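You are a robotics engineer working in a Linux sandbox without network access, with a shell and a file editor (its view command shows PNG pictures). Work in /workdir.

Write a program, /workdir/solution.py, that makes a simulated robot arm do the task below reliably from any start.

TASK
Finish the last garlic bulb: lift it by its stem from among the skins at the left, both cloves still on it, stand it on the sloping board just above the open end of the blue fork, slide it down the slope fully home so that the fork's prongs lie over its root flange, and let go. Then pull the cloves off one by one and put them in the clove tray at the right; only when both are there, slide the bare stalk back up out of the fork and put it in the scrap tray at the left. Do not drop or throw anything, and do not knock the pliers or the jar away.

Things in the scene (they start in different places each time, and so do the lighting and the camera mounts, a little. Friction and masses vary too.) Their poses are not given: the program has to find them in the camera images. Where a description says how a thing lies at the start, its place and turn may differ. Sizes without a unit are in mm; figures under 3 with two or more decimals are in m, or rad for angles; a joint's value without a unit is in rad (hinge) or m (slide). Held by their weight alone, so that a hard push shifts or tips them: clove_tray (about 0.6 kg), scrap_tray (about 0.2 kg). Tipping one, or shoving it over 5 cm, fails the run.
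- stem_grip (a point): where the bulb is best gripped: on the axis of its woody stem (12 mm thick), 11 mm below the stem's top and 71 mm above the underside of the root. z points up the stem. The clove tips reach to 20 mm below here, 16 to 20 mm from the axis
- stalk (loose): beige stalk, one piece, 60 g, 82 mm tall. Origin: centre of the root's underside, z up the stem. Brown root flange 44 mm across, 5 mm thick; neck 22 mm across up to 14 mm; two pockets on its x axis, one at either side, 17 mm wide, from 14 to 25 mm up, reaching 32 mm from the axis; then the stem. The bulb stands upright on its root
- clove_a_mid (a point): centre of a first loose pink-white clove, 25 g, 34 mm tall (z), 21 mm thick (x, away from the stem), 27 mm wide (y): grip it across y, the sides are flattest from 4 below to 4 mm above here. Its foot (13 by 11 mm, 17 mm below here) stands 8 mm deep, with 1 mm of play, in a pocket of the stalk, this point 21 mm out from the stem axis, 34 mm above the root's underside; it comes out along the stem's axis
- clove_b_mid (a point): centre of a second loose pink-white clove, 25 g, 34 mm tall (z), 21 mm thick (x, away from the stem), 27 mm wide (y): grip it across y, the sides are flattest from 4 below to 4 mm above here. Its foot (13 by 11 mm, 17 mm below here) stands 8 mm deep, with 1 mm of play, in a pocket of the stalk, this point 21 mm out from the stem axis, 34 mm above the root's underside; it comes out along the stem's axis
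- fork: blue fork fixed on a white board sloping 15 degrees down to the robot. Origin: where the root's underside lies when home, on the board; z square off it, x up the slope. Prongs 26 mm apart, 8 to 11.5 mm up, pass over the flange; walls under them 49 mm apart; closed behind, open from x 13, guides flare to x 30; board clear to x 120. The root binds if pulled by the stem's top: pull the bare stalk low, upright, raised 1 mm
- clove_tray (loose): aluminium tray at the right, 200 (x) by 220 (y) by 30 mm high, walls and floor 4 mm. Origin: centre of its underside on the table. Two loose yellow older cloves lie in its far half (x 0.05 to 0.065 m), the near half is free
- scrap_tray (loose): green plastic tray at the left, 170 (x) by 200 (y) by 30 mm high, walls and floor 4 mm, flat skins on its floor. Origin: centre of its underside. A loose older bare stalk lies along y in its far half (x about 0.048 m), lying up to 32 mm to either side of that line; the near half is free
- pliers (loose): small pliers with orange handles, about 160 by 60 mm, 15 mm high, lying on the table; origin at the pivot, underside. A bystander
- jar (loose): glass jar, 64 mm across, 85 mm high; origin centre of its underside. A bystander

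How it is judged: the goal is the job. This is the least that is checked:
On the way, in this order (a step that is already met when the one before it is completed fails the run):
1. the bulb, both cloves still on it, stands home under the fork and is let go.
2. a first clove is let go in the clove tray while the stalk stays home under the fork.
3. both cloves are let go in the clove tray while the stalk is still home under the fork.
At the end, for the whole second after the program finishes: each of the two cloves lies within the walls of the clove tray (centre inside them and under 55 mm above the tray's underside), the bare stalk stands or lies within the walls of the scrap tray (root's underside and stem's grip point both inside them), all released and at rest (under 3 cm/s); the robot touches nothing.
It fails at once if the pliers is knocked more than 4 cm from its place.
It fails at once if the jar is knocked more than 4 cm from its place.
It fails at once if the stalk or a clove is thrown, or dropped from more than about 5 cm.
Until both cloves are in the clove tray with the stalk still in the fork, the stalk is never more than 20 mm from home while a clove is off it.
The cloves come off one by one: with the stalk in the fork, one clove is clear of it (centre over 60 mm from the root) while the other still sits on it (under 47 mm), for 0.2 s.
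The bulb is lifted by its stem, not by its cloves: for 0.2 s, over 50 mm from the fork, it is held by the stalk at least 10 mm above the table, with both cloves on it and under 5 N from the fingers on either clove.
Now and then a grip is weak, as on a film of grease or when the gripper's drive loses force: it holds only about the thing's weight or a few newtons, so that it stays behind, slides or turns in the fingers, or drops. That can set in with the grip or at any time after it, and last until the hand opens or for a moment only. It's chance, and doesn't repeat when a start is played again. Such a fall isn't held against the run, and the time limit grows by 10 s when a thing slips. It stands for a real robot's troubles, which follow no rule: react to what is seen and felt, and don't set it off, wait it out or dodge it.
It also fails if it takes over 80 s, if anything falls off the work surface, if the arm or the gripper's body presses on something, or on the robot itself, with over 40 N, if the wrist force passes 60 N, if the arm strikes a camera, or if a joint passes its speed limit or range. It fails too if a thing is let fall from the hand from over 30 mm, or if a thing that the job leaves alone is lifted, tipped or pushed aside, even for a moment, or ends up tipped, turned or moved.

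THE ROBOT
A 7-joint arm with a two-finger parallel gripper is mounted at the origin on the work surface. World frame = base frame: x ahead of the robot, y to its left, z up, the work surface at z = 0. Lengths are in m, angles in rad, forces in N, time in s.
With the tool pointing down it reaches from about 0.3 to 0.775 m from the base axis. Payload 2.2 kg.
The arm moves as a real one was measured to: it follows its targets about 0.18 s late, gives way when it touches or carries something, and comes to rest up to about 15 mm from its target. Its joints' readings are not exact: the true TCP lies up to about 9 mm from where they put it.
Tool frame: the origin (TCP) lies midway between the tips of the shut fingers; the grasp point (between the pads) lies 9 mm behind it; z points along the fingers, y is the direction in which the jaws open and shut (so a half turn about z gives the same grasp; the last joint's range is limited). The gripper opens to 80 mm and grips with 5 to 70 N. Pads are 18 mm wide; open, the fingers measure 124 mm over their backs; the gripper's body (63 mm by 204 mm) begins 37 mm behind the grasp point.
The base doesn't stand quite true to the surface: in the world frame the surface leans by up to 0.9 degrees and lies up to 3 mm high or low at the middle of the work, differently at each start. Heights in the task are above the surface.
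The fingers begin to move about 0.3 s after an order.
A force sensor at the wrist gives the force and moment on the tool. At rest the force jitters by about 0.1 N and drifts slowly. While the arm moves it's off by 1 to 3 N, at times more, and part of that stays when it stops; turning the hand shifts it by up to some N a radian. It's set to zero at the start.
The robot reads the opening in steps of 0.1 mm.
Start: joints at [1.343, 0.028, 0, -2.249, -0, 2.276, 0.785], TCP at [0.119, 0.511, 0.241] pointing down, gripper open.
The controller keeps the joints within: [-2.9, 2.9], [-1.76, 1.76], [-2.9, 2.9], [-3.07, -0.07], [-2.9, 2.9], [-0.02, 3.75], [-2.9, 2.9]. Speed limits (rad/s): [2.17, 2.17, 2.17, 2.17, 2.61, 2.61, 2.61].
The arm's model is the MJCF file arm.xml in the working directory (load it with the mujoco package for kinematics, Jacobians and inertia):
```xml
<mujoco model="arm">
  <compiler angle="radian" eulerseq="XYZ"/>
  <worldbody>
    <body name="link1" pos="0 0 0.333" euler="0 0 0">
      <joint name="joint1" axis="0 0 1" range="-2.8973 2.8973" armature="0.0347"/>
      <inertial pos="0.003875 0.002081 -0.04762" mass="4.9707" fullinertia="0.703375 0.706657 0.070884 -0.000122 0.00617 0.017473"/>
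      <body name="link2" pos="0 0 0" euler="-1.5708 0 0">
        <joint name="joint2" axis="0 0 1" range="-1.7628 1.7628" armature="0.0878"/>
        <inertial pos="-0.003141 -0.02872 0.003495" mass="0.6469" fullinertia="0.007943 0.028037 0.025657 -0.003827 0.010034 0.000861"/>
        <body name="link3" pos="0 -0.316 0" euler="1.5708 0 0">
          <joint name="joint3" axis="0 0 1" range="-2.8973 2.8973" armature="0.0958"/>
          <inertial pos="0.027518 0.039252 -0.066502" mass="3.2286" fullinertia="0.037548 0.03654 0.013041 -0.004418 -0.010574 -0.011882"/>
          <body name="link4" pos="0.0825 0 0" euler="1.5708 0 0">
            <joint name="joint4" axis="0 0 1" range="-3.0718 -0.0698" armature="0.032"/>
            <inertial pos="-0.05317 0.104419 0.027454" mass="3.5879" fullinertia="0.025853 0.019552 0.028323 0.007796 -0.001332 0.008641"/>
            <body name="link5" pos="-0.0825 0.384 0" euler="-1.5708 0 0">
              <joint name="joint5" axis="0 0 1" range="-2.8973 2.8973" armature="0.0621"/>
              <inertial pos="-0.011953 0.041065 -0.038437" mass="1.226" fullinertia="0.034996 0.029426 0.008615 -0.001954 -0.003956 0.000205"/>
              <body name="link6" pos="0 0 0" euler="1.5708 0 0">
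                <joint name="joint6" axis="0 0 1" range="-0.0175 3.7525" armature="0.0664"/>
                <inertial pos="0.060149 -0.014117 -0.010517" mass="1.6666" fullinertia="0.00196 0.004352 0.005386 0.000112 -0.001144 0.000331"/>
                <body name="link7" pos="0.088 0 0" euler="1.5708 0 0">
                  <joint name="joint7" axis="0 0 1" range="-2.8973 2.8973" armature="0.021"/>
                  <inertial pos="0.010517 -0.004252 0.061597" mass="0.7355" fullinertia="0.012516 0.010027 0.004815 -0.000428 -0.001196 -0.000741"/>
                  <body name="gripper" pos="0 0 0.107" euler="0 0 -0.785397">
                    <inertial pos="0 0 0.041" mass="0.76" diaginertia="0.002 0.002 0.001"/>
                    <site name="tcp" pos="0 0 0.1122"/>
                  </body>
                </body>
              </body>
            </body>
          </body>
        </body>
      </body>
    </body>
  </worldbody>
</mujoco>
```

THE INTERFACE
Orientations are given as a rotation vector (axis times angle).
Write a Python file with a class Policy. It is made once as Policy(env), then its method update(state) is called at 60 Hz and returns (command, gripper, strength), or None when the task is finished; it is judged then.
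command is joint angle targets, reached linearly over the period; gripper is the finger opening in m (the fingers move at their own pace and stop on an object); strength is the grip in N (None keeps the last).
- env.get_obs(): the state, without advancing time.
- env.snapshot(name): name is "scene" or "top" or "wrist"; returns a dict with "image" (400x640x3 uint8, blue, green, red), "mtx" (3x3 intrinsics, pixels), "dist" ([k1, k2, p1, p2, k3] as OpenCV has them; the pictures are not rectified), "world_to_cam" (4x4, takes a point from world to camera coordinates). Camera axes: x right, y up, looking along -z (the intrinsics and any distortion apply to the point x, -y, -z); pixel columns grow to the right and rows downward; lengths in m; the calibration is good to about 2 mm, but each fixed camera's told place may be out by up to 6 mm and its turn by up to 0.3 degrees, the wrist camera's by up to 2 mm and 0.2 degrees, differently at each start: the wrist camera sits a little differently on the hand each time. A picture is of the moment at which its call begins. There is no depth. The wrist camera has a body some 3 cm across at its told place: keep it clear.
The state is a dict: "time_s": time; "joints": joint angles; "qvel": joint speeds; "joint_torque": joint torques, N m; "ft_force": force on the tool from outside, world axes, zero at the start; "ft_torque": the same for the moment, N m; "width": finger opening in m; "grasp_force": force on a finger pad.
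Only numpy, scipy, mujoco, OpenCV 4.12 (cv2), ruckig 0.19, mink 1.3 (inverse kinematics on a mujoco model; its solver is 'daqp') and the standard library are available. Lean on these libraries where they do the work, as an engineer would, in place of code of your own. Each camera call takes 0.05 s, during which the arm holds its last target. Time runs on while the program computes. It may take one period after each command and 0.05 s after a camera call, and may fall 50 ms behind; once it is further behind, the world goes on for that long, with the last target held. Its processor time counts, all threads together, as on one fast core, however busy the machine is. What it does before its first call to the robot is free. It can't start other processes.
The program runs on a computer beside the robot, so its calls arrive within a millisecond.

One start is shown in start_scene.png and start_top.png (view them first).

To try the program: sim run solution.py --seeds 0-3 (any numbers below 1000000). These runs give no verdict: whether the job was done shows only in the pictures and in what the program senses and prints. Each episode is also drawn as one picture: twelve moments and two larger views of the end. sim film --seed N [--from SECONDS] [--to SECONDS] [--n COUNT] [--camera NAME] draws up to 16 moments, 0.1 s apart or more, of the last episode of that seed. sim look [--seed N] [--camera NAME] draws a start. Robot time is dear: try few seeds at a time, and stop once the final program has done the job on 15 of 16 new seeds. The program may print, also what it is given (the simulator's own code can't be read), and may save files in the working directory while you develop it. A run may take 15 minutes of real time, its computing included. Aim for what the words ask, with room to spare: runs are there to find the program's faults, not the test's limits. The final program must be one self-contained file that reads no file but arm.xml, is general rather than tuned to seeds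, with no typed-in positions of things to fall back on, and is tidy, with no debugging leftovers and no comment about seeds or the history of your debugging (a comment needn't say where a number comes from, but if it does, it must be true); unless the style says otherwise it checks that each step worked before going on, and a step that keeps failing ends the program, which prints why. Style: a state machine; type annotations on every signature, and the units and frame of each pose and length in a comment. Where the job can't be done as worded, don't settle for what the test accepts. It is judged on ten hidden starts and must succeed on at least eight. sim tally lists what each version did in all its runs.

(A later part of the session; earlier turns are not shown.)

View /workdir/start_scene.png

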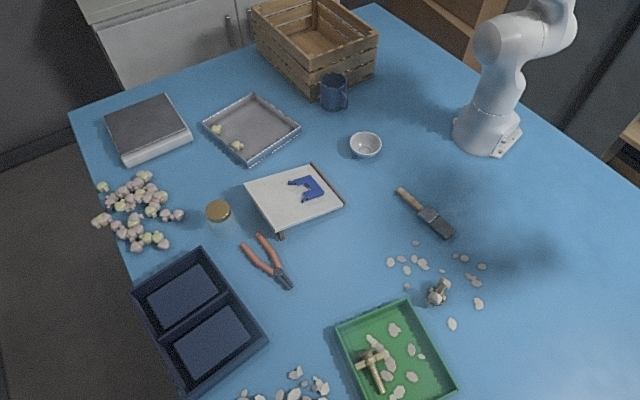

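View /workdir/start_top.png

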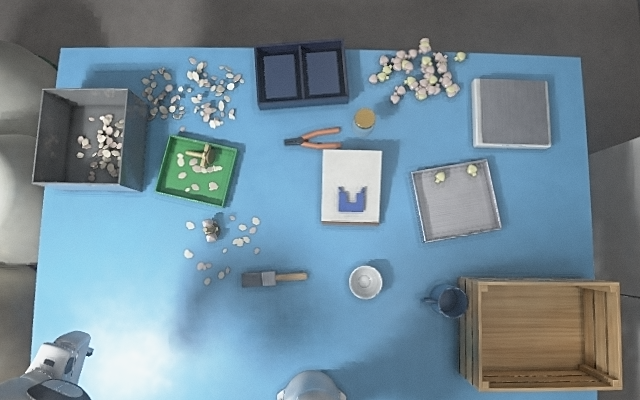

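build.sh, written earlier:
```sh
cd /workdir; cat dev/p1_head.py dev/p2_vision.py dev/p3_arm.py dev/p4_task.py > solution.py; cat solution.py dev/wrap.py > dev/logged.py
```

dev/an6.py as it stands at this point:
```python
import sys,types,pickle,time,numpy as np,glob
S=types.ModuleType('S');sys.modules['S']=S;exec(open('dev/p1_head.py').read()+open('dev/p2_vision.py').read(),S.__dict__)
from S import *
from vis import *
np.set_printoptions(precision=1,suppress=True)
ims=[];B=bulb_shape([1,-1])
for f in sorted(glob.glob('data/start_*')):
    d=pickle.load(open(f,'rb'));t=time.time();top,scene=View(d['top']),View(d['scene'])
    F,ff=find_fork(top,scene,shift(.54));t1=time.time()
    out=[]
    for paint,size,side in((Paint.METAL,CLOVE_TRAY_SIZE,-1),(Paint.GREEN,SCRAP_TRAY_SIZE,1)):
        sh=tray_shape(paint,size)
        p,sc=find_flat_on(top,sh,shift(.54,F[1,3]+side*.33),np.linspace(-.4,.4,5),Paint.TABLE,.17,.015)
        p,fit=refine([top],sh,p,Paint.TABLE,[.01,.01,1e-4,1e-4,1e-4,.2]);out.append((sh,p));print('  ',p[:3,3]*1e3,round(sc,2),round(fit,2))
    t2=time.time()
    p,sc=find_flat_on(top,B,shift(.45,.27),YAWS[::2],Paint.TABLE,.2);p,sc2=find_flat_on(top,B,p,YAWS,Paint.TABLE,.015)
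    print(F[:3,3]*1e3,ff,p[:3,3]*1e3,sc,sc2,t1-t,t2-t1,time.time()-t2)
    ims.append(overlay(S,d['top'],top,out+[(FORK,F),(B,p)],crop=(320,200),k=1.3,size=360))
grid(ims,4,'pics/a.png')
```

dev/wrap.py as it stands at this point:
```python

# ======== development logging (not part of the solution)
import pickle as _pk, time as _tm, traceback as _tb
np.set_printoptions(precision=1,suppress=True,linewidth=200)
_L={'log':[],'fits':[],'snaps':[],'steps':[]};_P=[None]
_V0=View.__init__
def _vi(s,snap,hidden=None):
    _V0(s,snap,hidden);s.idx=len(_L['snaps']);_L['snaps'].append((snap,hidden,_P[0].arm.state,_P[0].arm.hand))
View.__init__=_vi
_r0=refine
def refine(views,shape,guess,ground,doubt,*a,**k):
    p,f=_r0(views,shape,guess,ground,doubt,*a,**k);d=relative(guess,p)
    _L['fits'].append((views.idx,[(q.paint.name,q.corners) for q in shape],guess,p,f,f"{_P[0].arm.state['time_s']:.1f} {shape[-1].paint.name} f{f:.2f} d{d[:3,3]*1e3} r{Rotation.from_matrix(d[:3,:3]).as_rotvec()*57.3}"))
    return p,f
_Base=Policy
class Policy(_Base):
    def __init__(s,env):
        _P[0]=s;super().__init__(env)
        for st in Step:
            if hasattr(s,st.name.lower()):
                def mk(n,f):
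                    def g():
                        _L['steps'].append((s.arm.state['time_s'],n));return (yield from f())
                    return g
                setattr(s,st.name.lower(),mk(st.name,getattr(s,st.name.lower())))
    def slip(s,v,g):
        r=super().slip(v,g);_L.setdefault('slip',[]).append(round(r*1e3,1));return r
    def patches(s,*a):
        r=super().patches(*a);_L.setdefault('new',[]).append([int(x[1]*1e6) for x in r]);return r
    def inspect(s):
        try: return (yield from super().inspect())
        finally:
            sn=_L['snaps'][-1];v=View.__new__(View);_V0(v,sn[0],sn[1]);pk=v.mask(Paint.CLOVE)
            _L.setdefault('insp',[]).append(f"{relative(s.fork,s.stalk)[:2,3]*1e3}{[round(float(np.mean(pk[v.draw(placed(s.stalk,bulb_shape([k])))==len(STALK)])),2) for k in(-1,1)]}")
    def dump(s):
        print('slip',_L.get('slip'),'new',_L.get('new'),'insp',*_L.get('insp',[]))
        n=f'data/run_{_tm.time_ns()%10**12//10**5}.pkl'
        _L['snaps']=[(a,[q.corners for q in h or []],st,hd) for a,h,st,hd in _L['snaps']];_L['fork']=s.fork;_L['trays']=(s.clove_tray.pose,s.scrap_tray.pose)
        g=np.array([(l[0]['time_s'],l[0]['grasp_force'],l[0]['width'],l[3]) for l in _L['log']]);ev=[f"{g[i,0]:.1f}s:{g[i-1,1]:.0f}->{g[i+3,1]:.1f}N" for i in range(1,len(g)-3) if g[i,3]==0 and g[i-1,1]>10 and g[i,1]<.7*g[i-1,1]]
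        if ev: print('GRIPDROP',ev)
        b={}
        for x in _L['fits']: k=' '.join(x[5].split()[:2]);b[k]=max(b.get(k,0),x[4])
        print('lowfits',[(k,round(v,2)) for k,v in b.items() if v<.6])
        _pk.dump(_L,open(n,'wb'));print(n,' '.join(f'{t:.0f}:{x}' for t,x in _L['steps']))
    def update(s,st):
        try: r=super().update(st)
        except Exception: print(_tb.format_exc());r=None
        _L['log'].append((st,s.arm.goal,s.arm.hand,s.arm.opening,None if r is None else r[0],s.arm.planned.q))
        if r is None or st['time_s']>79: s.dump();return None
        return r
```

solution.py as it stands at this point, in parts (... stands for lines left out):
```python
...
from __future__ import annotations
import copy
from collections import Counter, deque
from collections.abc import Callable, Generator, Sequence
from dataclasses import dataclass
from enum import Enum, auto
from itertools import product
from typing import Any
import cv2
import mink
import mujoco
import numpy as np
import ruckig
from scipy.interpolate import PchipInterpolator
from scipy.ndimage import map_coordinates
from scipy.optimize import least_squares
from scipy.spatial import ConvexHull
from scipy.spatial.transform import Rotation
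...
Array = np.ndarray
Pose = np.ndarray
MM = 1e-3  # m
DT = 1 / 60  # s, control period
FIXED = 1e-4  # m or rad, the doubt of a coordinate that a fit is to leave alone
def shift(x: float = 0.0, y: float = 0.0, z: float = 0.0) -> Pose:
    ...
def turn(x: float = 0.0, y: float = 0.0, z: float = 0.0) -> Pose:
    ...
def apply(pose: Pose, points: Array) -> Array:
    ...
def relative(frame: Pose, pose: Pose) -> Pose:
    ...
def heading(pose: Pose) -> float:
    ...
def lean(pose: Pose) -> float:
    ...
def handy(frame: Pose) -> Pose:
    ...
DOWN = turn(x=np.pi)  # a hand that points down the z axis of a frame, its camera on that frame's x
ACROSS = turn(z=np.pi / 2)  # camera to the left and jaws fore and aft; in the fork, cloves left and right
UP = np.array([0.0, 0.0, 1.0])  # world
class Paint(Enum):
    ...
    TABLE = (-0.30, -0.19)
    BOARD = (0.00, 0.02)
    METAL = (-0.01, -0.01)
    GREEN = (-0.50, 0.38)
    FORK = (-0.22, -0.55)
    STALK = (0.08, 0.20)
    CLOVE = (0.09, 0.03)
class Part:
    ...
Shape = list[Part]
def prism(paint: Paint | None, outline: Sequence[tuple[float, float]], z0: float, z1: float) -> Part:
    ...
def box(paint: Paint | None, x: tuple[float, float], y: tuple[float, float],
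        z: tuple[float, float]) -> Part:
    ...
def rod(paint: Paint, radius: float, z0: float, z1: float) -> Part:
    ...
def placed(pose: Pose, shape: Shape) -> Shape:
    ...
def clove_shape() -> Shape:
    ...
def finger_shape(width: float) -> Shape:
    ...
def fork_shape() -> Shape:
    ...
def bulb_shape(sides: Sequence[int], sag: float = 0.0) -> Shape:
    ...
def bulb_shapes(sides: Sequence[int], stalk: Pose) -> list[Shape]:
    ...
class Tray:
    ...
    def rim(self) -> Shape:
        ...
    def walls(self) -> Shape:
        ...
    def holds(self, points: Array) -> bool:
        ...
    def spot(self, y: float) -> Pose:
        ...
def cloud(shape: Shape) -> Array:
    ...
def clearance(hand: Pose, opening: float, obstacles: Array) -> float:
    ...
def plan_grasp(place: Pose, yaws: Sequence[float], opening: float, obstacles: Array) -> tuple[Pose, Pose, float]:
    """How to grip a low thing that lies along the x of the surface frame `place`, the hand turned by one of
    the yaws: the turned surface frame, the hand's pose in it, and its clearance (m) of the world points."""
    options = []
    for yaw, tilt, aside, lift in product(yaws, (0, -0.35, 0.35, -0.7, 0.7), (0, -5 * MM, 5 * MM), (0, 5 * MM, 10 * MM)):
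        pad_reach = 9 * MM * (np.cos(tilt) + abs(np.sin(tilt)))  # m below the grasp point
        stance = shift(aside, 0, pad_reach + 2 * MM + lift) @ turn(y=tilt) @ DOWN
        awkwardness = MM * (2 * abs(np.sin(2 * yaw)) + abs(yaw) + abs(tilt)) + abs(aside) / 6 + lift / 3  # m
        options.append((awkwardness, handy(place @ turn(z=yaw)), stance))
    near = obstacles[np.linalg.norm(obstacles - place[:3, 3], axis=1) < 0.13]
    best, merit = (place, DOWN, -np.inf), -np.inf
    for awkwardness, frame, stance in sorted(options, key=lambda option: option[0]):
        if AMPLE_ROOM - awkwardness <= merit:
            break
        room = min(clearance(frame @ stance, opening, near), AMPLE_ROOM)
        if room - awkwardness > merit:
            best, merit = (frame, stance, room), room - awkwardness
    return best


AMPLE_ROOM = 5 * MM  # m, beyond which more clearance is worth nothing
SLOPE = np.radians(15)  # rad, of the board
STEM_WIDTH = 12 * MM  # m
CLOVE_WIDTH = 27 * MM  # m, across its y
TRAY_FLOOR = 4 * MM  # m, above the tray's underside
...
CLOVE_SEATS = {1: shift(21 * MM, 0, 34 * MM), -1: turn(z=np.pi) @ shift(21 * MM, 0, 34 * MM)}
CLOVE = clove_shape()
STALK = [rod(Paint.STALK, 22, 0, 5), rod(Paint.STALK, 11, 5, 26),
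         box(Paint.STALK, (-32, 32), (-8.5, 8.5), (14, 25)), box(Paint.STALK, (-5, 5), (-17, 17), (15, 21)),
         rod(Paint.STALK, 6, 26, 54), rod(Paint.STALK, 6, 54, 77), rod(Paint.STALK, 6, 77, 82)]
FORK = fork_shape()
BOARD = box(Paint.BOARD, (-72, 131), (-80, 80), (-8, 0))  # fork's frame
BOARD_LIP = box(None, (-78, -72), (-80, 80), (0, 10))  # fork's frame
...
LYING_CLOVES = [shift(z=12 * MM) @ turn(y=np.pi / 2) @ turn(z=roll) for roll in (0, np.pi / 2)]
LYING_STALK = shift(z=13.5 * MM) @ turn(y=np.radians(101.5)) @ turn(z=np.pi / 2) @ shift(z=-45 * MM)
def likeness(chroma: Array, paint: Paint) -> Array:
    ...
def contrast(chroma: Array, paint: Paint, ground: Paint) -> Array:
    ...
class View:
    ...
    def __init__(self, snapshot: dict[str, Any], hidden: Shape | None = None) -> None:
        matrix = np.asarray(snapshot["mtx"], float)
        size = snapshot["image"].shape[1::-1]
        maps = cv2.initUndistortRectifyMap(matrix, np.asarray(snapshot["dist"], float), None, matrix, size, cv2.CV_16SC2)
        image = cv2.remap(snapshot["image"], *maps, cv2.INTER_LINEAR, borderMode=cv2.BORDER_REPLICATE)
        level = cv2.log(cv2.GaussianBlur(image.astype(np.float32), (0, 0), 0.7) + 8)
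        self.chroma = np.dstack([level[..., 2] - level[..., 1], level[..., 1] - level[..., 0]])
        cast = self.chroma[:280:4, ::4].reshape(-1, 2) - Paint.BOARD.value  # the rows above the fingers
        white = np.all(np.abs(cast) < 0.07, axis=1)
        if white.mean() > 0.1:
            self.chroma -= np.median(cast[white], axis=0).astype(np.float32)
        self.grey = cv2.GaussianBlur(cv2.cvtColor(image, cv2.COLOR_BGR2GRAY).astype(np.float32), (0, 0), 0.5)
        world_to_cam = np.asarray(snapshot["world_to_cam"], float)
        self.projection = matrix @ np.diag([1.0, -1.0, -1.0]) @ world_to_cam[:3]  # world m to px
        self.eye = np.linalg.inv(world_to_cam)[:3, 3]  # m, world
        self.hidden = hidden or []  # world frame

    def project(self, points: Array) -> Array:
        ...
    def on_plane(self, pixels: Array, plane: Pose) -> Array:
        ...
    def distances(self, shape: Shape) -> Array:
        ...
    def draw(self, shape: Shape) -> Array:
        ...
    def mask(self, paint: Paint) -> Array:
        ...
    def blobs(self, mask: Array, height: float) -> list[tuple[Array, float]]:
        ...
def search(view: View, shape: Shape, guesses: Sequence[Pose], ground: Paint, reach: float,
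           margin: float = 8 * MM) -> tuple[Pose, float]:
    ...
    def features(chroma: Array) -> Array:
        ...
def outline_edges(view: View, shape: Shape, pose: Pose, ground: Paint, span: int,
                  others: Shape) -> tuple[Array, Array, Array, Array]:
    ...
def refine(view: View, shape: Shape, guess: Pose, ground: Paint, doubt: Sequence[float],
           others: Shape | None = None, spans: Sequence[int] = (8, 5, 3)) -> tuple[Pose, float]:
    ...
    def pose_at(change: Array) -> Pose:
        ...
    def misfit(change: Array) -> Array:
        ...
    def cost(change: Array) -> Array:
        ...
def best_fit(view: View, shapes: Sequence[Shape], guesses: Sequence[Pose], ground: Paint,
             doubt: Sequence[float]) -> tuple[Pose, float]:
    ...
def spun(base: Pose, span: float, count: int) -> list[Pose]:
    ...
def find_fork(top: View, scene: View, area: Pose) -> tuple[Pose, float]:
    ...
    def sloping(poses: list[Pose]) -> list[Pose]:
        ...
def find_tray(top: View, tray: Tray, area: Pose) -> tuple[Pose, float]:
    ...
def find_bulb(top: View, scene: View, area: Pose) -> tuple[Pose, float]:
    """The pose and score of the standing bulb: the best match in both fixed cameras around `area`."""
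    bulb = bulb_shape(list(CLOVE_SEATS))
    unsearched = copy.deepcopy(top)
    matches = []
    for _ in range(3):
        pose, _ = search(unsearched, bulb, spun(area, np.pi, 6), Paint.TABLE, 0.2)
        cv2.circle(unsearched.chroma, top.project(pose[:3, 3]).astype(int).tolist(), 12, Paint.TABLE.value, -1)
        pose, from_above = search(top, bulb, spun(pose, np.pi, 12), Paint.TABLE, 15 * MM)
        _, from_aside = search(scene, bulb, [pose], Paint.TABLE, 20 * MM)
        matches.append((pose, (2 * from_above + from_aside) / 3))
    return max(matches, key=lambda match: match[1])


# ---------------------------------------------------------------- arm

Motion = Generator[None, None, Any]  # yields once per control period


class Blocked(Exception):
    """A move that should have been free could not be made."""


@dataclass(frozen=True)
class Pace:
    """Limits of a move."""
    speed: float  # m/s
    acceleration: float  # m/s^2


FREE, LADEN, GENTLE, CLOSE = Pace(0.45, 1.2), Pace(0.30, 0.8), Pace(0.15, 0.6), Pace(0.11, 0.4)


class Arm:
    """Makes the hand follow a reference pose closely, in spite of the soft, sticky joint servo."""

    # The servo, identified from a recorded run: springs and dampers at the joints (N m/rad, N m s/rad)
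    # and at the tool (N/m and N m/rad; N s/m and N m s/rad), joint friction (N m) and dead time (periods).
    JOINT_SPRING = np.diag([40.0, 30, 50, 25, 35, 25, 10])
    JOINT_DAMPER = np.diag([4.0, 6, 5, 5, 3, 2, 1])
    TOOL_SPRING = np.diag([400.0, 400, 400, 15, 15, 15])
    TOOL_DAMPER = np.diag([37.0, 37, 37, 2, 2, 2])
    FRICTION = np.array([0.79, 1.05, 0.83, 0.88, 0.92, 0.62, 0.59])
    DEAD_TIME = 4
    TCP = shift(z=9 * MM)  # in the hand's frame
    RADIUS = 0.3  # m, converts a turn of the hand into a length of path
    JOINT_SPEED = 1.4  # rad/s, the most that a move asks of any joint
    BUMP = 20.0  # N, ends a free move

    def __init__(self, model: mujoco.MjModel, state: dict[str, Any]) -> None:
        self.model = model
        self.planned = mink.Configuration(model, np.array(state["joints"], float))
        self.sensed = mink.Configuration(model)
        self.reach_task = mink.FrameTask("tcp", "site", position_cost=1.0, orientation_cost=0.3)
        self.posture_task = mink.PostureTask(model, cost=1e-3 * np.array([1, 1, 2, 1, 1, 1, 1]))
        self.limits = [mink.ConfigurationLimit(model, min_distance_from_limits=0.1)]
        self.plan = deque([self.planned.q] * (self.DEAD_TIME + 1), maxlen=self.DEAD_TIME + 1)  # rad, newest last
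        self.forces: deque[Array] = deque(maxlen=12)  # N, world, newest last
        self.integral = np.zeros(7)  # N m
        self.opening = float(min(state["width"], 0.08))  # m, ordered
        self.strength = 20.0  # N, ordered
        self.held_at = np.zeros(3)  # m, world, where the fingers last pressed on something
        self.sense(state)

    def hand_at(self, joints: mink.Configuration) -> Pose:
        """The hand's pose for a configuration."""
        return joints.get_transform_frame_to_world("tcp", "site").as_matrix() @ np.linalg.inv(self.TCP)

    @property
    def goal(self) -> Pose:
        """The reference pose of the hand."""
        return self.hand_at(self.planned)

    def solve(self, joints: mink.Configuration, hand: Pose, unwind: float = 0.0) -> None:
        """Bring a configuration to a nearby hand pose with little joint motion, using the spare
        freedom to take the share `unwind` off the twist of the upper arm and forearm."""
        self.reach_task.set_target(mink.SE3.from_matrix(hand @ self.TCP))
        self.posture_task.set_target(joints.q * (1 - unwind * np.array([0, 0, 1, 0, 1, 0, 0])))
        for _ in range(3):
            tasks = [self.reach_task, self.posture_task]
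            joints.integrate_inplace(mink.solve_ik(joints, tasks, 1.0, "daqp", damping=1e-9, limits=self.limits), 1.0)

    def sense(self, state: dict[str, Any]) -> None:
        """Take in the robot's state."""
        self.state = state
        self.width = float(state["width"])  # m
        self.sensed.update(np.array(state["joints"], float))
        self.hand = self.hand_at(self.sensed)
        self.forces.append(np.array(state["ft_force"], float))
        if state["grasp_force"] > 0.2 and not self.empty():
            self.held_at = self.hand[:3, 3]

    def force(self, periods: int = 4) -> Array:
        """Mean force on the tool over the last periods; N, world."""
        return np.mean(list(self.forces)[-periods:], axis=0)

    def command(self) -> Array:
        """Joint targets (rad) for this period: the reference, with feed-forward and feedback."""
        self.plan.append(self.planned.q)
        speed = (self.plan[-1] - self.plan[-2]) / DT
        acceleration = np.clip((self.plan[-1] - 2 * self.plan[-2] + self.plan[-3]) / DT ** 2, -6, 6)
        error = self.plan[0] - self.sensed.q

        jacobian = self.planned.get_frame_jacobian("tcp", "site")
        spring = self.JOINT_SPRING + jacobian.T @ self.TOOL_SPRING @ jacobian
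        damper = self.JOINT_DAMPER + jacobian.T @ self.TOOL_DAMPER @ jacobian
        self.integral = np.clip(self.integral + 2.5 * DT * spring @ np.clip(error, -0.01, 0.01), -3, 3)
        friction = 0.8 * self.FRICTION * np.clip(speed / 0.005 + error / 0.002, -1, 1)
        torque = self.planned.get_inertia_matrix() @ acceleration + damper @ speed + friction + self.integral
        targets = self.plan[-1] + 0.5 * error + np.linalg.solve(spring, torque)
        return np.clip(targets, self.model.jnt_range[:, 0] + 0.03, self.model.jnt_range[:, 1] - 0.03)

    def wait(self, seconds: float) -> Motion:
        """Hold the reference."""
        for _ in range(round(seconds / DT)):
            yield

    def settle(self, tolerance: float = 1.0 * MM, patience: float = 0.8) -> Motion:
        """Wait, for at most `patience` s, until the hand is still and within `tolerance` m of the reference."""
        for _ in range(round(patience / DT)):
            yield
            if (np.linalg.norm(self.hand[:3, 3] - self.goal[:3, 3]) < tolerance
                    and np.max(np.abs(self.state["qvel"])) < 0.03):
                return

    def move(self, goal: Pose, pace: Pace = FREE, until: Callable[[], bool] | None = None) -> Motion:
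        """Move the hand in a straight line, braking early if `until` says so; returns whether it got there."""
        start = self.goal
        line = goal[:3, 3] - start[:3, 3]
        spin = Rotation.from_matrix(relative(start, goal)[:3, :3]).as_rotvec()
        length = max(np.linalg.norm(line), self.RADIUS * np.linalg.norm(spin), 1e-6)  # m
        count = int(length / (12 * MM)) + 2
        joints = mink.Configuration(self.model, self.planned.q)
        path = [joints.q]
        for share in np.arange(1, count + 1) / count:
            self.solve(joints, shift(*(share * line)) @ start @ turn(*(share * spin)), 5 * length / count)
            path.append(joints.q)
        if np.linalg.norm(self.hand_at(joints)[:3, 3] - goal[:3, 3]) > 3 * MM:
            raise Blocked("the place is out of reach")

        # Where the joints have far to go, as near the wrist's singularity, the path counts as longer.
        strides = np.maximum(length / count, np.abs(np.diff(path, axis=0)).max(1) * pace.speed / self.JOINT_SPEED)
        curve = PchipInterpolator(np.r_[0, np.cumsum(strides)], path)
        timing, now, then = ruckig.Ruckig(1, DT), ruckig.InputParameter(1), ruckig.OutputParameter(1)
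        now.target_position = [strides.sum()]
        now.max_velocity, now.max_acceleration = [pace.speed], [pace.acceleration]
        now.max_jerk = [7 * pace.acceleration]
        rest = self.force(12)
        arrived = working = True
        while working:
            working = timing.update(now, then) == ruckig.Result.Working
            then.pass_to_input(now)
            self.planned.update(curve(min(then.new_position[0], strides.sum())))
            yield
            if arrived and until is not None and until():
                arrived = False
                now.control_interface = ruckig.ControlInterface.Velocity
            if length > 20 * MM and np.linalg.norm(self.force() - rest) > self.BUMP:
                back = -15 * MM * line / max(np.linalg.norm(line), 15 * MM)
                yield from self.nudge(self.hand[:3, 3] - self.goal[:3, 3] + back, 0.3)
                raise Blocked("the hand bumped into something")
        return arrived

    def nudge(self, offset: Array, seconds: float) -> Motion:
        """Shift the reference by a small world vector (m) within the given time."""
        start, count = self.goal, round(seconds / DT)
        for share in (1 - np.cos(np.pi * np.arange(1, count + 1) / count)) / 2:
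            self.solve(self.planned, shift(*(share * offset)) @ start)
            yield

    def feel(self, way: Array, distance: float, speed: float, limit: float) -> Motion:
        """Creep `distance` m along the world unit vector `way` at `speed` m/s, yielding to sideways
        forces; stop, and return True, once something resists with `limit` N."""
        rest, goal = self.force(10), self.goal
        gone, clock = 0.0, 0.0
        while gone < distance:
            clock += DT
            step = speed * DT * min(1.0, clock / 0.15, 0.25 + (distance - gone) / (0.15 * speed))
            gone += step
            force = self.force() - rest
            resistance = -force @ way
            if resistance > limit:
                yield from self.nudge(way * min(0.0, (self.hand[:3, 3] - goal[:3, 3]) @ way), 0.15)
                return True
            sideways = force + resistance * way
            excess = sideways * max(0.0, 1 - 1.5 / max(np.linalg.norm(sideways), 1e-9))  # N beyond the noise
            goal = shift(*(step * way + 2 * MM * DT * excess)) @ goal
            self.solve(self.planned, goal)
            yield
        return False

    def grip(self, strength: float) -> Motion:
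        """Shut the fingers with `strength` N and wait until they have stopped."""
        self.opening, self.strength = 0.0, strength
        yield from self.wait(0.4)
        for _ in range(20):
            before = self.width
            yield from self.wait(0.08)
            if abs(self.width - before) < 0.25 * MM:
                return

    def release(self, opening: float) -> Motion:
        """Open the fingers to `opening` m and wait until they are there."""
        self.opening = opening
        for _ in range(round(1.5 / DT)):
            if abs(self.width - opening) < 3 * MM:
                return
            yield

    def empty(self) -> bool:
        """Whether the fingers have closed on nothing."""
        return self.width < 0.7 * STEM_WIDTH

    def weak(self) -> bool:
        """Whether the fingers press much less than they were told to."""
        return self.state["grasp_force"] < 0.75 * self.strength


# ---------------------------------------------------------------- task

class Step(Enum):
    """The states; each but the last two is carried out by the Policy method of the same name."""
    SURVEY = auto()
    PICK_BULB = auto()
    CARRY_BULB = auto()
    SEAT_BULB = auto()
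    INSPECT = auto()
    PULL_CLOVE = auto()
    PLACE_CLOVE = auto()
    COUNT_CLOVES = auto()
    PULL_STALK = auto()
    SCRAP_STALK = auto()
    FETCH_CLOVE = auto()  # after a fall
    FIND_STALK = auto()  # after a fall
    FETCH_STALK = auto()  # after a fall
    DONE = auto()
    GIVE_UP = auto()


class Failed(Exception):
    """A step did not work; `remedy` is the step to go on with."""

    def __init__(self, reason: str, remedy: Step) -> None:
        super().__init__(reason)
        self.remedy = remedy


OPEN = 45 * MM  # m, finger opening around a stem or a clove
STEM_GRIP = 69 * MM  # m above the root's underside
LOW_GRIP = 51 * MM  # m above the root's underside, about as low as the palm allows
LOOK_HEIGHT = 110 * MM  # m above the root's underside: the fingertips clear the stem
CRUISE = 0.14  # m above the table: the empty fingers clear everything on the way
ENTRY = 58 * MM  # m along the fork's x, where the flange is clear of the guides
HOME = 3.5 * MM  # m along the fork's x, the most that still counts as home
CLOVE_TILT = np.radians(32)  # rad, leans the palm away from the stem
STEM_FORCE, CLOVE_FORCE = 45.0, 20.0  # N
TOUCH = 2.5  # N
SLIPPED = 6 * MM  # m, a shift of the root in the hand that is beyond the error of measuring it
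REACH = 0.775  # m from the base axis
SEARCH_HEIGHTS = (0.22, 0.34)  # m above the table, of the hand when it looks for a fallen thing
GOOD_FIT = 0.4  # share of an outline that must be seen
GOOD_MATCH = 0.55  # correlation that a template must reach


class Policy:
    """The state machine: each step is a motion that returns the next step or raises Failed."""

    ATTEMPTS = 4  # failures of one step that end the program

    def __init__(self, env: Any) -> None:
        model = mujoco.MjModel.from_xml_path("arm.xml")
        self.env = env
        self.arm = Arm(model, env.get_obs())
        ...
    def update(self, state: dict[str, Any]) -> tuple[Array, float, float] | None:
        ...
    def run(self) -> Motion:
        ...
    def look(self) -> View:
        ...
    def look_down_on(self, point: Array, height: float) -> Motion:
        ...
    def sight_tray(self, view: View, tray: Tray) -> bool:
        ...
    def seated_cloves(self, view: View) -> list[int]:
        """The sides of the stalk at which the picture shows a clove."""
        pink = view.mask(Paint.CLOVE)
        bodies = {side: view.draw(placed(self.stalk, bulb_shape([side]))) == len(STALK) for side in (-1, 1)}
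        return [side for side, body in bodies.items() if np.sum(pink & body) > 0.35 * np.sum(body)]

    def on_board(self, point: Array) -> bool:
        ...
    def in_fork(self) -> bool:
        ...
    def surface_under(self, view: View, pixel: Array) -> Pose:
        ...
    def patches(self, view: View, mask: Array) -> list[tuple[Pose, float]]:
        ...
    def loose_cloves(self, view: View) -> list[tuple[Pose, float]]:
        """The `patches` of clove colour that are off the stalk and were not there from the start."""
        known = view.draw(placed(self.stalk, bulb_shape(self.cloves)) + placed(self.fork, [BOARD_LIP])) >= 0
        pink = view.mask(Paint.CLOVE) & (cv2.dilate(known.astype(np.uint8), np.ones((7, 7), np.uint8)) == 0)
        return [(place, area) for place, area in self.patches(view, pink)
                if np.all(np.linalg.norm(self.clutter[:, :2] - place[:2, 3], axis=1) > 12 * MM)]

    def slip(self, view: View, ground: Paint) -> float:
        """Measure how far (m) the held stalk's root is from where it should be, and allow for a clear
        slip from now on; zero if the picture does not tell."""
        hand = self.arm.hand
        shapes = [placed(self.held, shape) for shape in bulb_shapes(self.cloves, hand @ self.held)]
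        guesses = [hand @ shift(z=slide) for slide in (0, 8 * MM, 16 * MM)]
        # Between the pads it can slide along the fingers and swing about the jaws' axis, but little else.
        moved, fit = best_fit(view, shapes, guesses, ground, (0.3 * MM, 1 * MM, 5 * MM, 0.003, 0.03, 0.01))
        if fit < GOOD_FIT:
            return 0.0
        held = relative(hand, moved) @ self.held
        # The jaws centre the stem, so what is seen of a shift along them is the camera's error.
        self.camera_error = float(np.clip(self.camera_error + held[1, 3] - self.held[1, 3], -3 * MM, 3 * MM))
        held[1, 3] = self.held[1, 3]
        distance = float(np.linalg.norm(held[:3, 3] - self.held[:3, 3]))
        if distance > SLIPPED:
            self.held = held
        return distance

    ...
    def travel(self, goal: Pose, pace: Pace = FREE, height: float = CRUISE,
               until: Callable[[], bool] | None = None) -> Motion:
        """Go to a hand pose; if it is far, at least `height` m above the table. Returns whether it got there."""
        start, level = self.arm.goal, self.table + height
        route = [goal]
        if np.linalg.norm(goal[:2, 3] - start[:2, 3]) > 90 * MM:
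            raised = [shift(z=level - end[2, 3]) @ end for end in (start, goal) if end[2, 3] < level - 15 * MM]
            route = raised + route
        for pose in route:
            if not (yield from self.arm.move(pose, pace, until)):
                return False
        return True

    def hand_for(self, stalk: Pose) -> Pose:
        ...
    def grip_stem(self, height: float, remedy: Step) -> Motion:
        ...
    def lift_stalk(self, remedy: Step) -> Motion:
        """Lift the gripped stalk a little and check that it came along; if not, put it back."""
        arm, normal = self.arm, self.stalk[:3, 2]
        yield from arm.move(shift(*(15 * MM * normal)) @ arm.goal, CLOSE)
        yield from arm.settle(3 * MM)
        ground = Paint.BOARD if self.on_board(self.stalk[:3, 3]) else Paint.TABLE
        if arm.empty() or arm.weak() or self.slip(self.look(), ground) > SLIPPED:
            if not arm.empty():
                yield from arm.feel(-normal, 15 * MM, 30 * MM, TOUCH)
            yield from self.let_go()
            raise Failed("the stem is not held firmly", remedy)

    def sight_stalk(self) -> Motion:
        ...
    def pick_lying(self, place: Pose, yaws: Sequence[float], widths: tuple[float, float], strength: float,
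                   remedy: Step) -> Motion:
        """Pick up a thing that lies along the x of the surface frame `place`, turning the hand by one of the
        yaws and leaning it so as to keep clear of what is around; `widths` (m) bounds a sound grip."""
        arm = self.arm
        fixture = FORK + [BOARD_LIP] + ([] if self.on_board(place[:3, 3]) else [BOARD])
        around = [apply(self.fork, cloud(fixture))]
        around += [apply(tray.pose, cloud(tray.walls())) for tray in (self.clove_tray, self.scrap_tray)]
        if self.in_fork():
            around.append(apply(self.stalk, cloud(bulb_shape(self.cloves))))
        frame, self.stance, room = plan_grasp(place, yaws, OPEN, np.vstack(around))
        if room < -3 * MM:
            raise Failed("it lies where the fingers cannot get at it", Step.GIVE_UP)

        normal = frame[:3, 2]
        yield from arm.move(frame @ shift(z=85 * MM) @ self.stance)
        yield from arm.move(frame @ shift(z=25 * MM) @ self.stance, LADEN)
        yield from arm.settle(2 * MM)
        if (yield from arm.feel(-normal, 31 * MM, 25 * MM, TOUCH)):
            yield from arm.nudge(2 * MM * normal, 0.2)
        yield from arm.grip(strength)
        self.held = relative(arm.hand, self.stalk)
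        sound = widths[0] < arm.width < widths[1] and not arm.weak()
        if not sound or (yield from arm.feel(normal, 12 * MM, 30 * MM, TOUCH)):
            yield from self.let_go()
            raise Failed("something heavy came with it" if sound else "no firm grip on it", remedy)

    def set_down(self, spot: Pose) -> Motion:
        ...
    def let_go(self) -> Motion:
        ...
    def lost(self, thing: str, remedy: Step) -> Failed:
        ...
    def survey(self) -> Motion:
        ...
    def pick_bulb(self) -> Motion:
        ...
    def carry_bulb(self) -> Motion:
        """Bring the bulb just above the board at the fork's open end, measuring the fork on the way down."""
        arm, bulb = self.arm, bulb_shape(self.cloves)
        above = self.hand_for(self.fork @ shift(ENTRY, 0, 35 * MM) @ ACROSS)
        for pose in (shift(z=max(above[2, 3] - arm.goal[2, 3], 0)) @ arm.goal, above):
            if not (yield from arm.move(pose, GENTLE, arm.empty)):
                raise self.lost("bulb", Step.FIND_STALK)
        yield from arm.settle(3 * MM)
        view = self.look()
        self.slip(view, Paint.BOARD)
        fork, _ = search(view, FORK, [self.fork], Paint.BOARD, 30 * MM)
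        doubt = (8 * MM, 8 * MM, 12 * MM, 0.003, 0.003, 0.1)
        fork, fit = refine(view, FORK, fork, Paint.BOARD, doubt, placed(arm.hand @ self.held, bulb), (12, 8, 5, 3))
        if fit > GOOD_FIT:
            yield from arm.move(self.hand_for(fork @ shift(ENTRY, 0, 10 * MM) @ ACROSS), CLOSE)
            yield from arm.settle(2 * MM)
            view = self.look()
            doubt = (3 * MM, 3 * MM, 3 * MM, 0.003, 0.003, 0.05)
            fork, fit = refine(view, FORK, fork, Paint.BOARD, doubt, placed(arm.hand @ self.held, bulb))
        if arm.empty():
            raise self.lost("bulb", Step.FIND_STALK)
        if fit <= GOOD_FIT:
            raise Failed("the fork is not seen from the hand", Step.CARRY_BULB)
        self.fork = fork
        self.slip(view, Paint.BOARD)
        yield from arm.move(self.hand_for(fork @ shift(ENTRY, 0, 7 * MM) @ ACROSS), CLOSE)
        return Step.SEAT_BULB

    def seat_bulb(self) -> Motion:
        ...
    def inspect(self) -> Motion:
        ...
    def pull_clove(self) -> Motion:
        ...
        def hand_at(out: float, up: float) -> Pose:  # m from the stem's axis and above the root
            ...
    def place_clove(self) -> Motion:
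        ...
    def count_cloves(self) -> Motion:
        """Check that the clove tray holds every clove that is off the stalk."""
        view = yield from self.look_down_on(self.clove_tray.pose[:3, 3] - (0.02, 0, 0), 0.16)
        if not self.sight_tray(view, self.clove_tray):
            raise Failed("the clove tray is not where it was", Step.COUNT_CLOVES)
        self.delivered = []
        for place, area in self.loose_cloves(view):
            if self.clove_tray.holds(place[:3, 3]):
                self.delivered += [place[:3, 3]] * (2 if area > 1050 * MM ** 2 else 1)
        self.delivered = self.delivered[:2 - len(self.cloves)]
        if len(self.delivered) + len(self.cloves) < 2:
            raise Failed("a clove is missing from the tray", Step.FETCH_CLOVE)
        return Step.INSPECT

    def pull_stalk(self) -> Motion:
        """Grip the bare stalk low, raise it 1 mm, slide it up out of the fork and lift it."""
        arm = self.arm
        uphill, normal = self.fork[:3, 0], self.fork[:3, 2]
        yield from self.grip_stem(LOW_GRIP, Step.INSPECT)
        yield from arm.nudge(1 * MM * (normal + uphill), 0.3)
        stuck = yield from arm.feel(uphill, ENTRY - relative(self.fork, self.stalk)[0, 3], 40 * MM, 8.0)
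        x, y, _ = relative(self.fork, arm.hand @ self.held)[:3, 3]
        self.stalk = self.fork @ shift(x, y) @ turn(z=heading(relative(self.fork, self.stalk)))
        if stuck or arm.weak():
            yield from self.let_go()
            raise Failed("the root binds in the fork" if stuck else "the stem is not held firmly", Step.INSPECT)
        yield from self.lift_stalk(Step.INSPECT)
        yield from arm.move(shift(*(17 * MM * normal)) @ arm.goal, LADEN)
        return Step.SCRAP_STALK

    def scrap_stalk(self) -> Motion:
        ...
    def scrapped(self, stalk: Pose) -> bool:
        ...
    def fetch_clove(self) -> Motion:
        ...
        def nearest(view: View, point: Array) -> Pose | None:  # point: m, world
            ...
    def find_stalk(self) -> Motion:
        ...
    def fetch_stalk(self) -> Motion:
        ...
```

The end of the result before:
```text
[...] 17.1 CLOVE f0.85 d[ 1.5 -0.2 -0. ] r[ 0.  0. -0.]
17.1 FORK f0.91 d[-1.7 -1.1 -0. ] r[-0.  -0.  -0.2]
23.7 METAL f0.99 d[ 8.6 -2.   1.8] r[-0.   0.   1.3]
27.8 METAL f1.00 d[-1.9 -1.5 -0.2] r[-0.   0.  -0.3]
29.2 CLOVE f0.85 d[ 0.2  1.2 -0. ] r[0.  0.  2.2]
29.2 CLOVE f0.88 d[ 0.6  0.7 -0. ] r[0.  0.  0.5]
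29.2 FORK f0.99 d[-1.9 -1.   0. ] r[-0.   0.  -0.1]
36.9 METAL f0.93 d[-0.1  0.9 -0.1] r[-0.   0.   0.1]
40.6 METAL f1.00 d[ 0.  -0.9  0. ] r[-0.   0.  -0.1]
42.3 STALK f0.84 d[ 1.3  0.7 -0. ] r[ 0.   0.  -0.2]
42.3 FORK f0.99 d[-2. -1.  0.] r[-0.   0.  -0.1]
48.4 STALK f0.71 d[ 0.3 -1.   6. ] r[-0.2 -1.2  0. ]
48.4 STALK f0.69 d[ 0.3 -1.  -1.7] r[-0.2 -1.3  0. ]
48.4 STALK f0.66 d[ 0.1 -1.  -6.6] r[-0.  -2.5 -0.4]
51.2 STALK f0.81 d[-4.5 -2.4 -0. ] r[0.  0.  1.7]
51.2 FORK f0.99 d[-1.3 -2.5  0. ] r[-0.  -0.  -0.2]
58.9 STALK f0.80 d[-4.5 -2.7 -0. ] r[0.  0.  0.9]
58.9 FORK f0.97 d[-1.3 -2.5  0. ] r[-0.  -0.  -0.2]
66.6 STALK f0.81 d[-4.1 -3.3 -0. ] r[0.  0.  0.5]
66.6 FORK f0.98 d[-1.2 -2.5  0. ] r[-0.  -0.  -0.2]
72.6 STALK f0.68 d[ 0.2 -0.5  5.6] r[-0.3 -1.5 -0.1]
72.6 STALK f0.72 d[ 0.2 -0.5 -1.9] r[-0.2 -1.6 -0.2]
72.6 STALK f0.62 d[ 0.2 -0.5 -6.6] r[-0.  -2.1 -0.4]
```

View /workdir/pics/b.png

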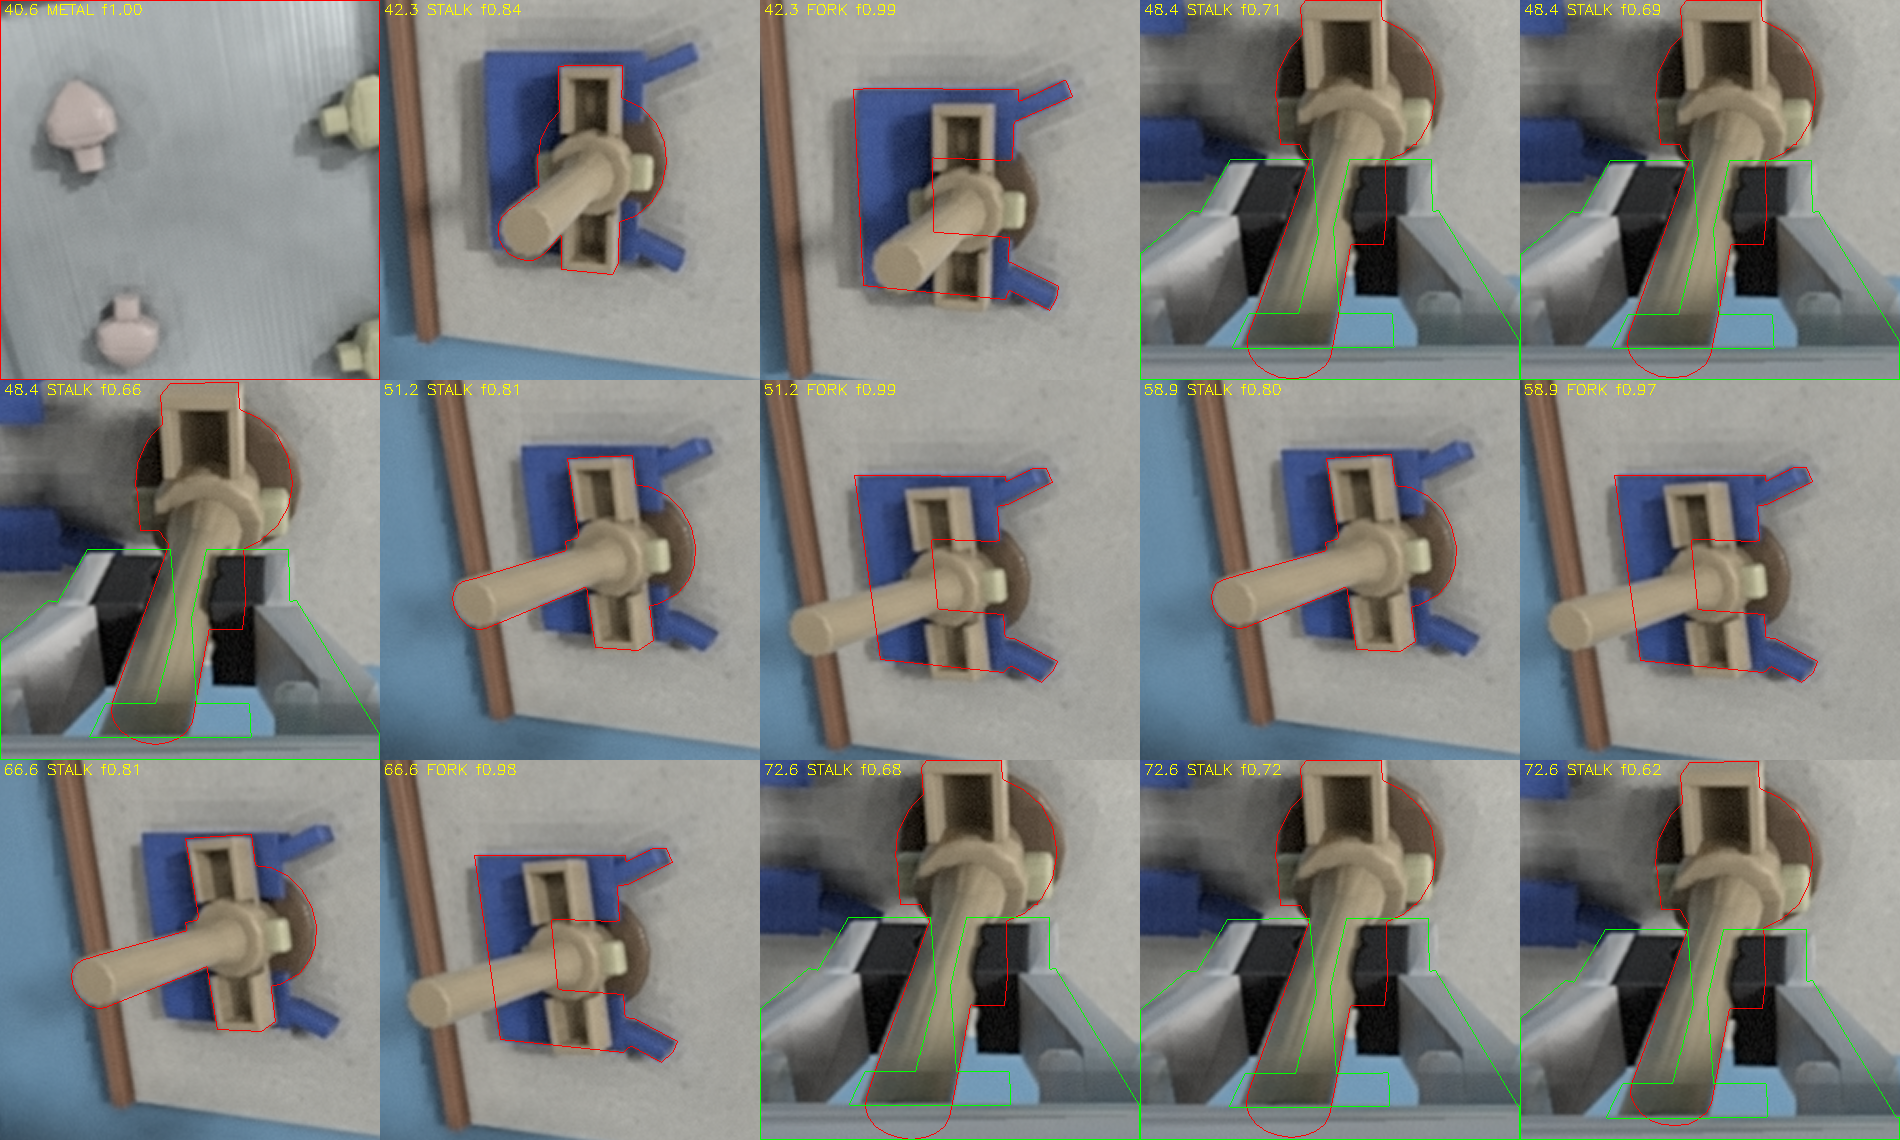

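```bash
cd /workdir && cat > dev/ed.py <<'E'
def sub(f,*pairs):
    s=open(f).read()
    for a,b in pairs:
        assert s.count(a)==1,(s.count(a),a)
        s=s.replace(a,b)
    open(f,'w').write(s)
E
cat > /tmp/e.py <<'E'
import sys;sys.path.insert(0,'dev');from ed import sub
sub('dev/p1_head.py',('''    options = []
    for yaw, tilt, aside, lift in product(yaws, (0, -0.35, 0.35, -0.7, 0.7), (0, -5 * MM, 5 * MM), (0, 5 * MM, 10 * MM)):
''','''    tilts = (0, -0.35, 0.35, -0.7, 0.7)  # rad
    options = []
    for yaw, tilt, aside, lift in product(yaws, tilts, (0, -5 * MM, 5 * MM), (0, 5 * MM, 10 * MM)):
'''))
sub('dev/p2_vision.py',('''        matrix = np.asarray(snapshot["mtx"], float)
''','''        matrix, distortion = np.asarray(snapshot["mtx"], float), np.asarray(snapshot["dist"], float)
'''),('matrix, np.asarray(snapshot["dist"], float), None','matrix, distortion, None'))
sub('dev/p4_task.py',
('''        """The sides of the stalk at which the picture shows a clove."""
        pink = view.mask(Paint.CLOVE)
        bodies = {side: view.draw(placed(self.stalk, bulb_shape([side]))) == len(STALK) for side in (-1, 1)}
        return [side for side, body in bodies.items() if np.sum(pink & body) > 0.35 * np.sum(body)]
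''','''        """Which of the cloves that should be on the stalk the picture shows. In glare an empty pocket
        can look pink too, but it has edges where a clove is smooth."""
        pink = view.mask(Paint.CLOVE)
        roughness = np.hypot(*np.gradient(np.log(view.grey + 1)))  # per px
        seen = []
        for side in self.cloves:
            body = view.draw(placed(self.stalk, bulb_shape([side]))) == len(STALK)
            core = cv2.erode(body.astype(np.uint8), np.ones((11, 11), np.uint8)) > 0
            if core.any() and pink[body].mean() > 0.35 and roughness[core].mean() < 0.08:
                seen.append(side)
        return seen
'''),
('SLIPPED = 6 * MM  # m, a shift of the root in the hand that is beyond the error of measuring it\n',
 'BULB_SLIP, STALK_SLIP = 6 * MM, 11 * MM  # m, shifts of the root in the hand that are beyond the error of measuring\n'),
('''    def slip(self, view: View, ground: Paint) -> float:
        """Measure how far (m) the held stalk's root is from where it should be, and allow for a clear
        slip from now on; zero if the picture does not tell."""''','''    def slipped(self, view: View, ground: Paint) -> bool:
        """Whether the picture shows that the held stalk has moved in the fingers; if so, allow for it from now on."""'''),
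('(0, 8 * MM, 16 * MM)]','(0, 10 * MM, 20 * MM)]'),
('            return 0.0\n','            return False\n'),
('''        distance = float(np.linalg.norm(held[:3, 3] - self.held[:3, 3]))
        if distance > SLIPPED:
            self.held = held
        return distance
''','''        if np.linalg.norm(held[:3, 3] - self.held[:3, 3]) < (BULB_SLIP if self.cloves else STALK_SLIP):
            return False
        self.held = held
        return True
'''),
('shift(*(15 * MM * normal)) @ arm.goal, CLOSE)','shift(*(18 * MM * normal)) @ arm.goal, CLOSE)'),
('self.slip(self.look(), ground) > SLIPPED','self.slipped(self.look(), ground)'),
('arm.feel(-normal, 15 * MM, 30 * MM, TOUCH)','arm.feel(-normal, 18 * MM, 30 * MM, TOUCH)'),
('17 * MM * normal','14 * MM * normal'),
('"it lies where the fingers cannot get at it"','"the fallen thing lies where the fingers cannot get at it"'),
('''"something heavy came with it" if sound else "no firm grip on it"''','''"the fingers caught something heavy" if sound else "no firm grip on the fallen thing"'''),
('''        view = yield from self.look_down_on(self.clove_tray.pose[:3, 3] - (0.02, 0, 0), 0.16)
        if not self.sight_tray(view, self.clove_tray):
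            raise Failed("the clove tray is not where it was", Step.COUNT_CLOVES)
        self.delivered = []
        for place, area in self.loose_cloves(view):
            if self.clove_tray.holds(place[:3, 3]):
                self.delivered += [place[:3, 3]] * (2 if area > 1050 * MM ** 2 else 1)
        self.delivered = self.delivered[:2 - len(self.cloves)]
        if len(self.delivered) + len(self.cloves) < 2:
            raise Failed("a clove is missing from the tray", Step.FETCH_CLOVE)
        return Step.INSPECT
''','''        tray, pulled = self.clove_tray, 2 - len(self.cloves)
        for nearer, height in ((20 * MM, 0.16), (70 * MM, 0.18)):  # m; the second view is in case of glare
            view = yield from self.look_down_on(tray.pose[:3, 3] - (nearer, 0, 0), height)
            if not self.sight_tray(view, tray):
                raise Failed("the clove tray is not where it was", Step.COUNT_CLOVES)
            cloves = []
            for place, area in self.loose_cloves(view):
                if tray.holds(place[:3, 3]):
                    cloves += [place[:3, 3]] * (2 if area > 1050 * MM ** 2 else 1)
            self.delivered = cloves[:pulled]
            if len(self.delivered) == pulled:
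                return Step.INSPECT
        raise Failed("a clove is missing from the tray", Step.FETCH_CLOVE)
'''),
('ATTEMPTS = 4','ATTEMPTS = 5'))
s=open('dev/p4_task.py').read().replace('self.slip(view','self.slipped(view');open('dev/p4_task.py','w').write(s)
sub('dev/wrap.py',('''    def slip(s,v,g):
        r=super().slip(v,g);_L.setdefault('slip',[]).append(round(r*1e3,1));return r''','''    def slipped(s,v,g):
        h=s.held;n=len(_L['fits']);r=super().slipped(v,g);x=max(_L['fits'][n:],key=lambda x:x[4]);d=(relative(s.arm.hand,x[3])@h)[:3,3]-h[:3,3]
        _L.setdefault('slip',[]).append(round(float(np.hypot(d[0],d[2]))*1e3,1));return r'''))
E
python /tmp/e.py && sh dev/build.sh && awk 'length>120' solution.py; sim run dev/logged.py --seeds 20-23
```

```text
seed 20: ran (55.61 s, 1.07 s of it while the program computed)
  peaks (forces smoothed over 0.04 s; joint_speed as a share of its limit): {'wrist_N': 7.18, 'joint_speed': 0.65}
  printed:
    Done: both cloves are in the clove tray and the stalk is in the scrap tray.
    slip [0.3, 1.3, 1.3, 5.2, 2.6] new [[683], [690, 678]] insp [-1.7 -1. ][0.84, 0.68] [-1.5 -0.3][0.58, 0.66] [-1.3  0.3][0.5, 0.31]
    lowfits [('48.5 STALK', 0.53)]
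    data/run_5650111.pkl 0:SURVEY 0:PICK_BULB 6:CARRY_BULB 12:SEAT_BULB 16:INSPECT 17:PULL_CLOVE 22:PLACE_CLOVE 27:COUNT_CLOVES 28:INSPECT 30:PULL_CLOVE 35:PLACE_CLOVE 40:COUNT_CLOVES 41:INSPECT 42:PULL_STALK 49:SCRAP_STALK
seed 21: ran (54.02 s, 1.03 s of it while the program computed)
  peaks (forces smoothed over 0.04 s; joint_speed as a share of its limit): {'wrist_N': 4.27, 'joint_speed': 0.57}
  printed:
    Done: both cloves are in the clove tray and the stalk is in the scrap tray.
    slip [0.6, 1.3, 1.4, 2.6, 1.7] new [[717], [764, 716]] insp [-1.1 -1.6][0.85, 0.86] [-0.6 -1.4][0.07, 0.85] [-0.7 -1.3][0.06, 0.07]
    lowfits []
    data/run_5649406.pkl 0:SURVEY 0:PICK_BULB 6:CARRY_BULB 11:SEAT_BULB 15:INSPECT 16:PULL_CLOVE 21:PLACE_CLOVE 26:COUNT_CLOVES 27:INSPECT 29:PULL_CLOVE 34:PLACE_CLOVE 39:COUNT_CLOVES 40:INSPECT 41:PULL_STALK 48:SCRAP_STALK
seed 22: ran (61.13 s, 1.13 s of it while the program computed)
  peaks (forces smoothed over 0.04 s; joint_speed as a share of its limit): {'wrist_N': 5.92, 'joint_speed': 0.58}
  printed:
    8.1 s: PICK_BULB failed: the stem is not held firmly
    Done: both cloves are in the clove tray and the stalk is in the scrap tray.
    slip [0.7, 1.6, 1.6, 6.2, 3.4] new [[755], [809, 758]] insp [-2.7 -2.9][0.84, 0.92] [-2.8 -2.4][0.06, 0.9] [-2.4 -2.3][0.06, 0.07]
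    GRIPDROP ['5.5s:45->5.6N', '5.6s:25->4.7N', '5.6s:14->4.3N']
    lowfits []
    data/run_5833697.pkl 0:SURVEY 0:PICK_BULB 8:PICK_BULB 12:CARRY_BULB 17:SEAT_BULB 22:INSPECT 23:PULL_CLOVE 28:PLACE_CLOVE 33:COUNT_CLOVES 34:INSPECT 35:PULL_CLOVE 41:PLACE_CLOVE 46:COUNT_CLOVES 47:INSPECT 48:PULL_STALK 55:SCRAP_STALK
seed 23: ran (55.53 s, 1.11 s of it while the program computed)
  peaks (forces smoothed over 0.04 s; joint_speed as a share of its limit): {'wrist_N': 6.2, 'joint_speed': 0.56}
  printed:
    Done: both cloves are in the clove tray and the stalk is in the scrap tray.
    slip [1.1, 7.7, 1.3, 6.4, 3.5] new [[719], [806, 722]] insp [-2.1 -2.5][0.78, 0.77] [-1.5 -2.5][0.01, 0.78] [-1.7 -2.6][0.05, 0.02]
    GRIPDROP ['7.4s:45->5.7N', '7.4s:25->4.8N', '7.4s:14->45.2N']
    lowfits []
    data/run_5654318.pkl 0:SURVEY 0:PICK_BULB 6:CARRY_BULB 13:SEAT_BULB 17:INSPECT 18:PULL_CLOVE 23:PLACE_CLOVE 28:COUNT_CLOVES 28:INSPECT 30:PULL_CLOVE 35:PLACE_CLOVE 41:COUNT_CLOVES 41:INSPECT 43:PULL_STALK 49:SCRAP_STALK
seed 20 drawn, picture: /workdir/pics/film_31_20.png
seed 21 drawn, picture: /workdir/pics/film_31_21.png
seed 22 drawn, picture: /workdir/pics/film_31_22.png
seed 23 drawn, picture: /workdir/pics/film_31_23.png
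4 run
```

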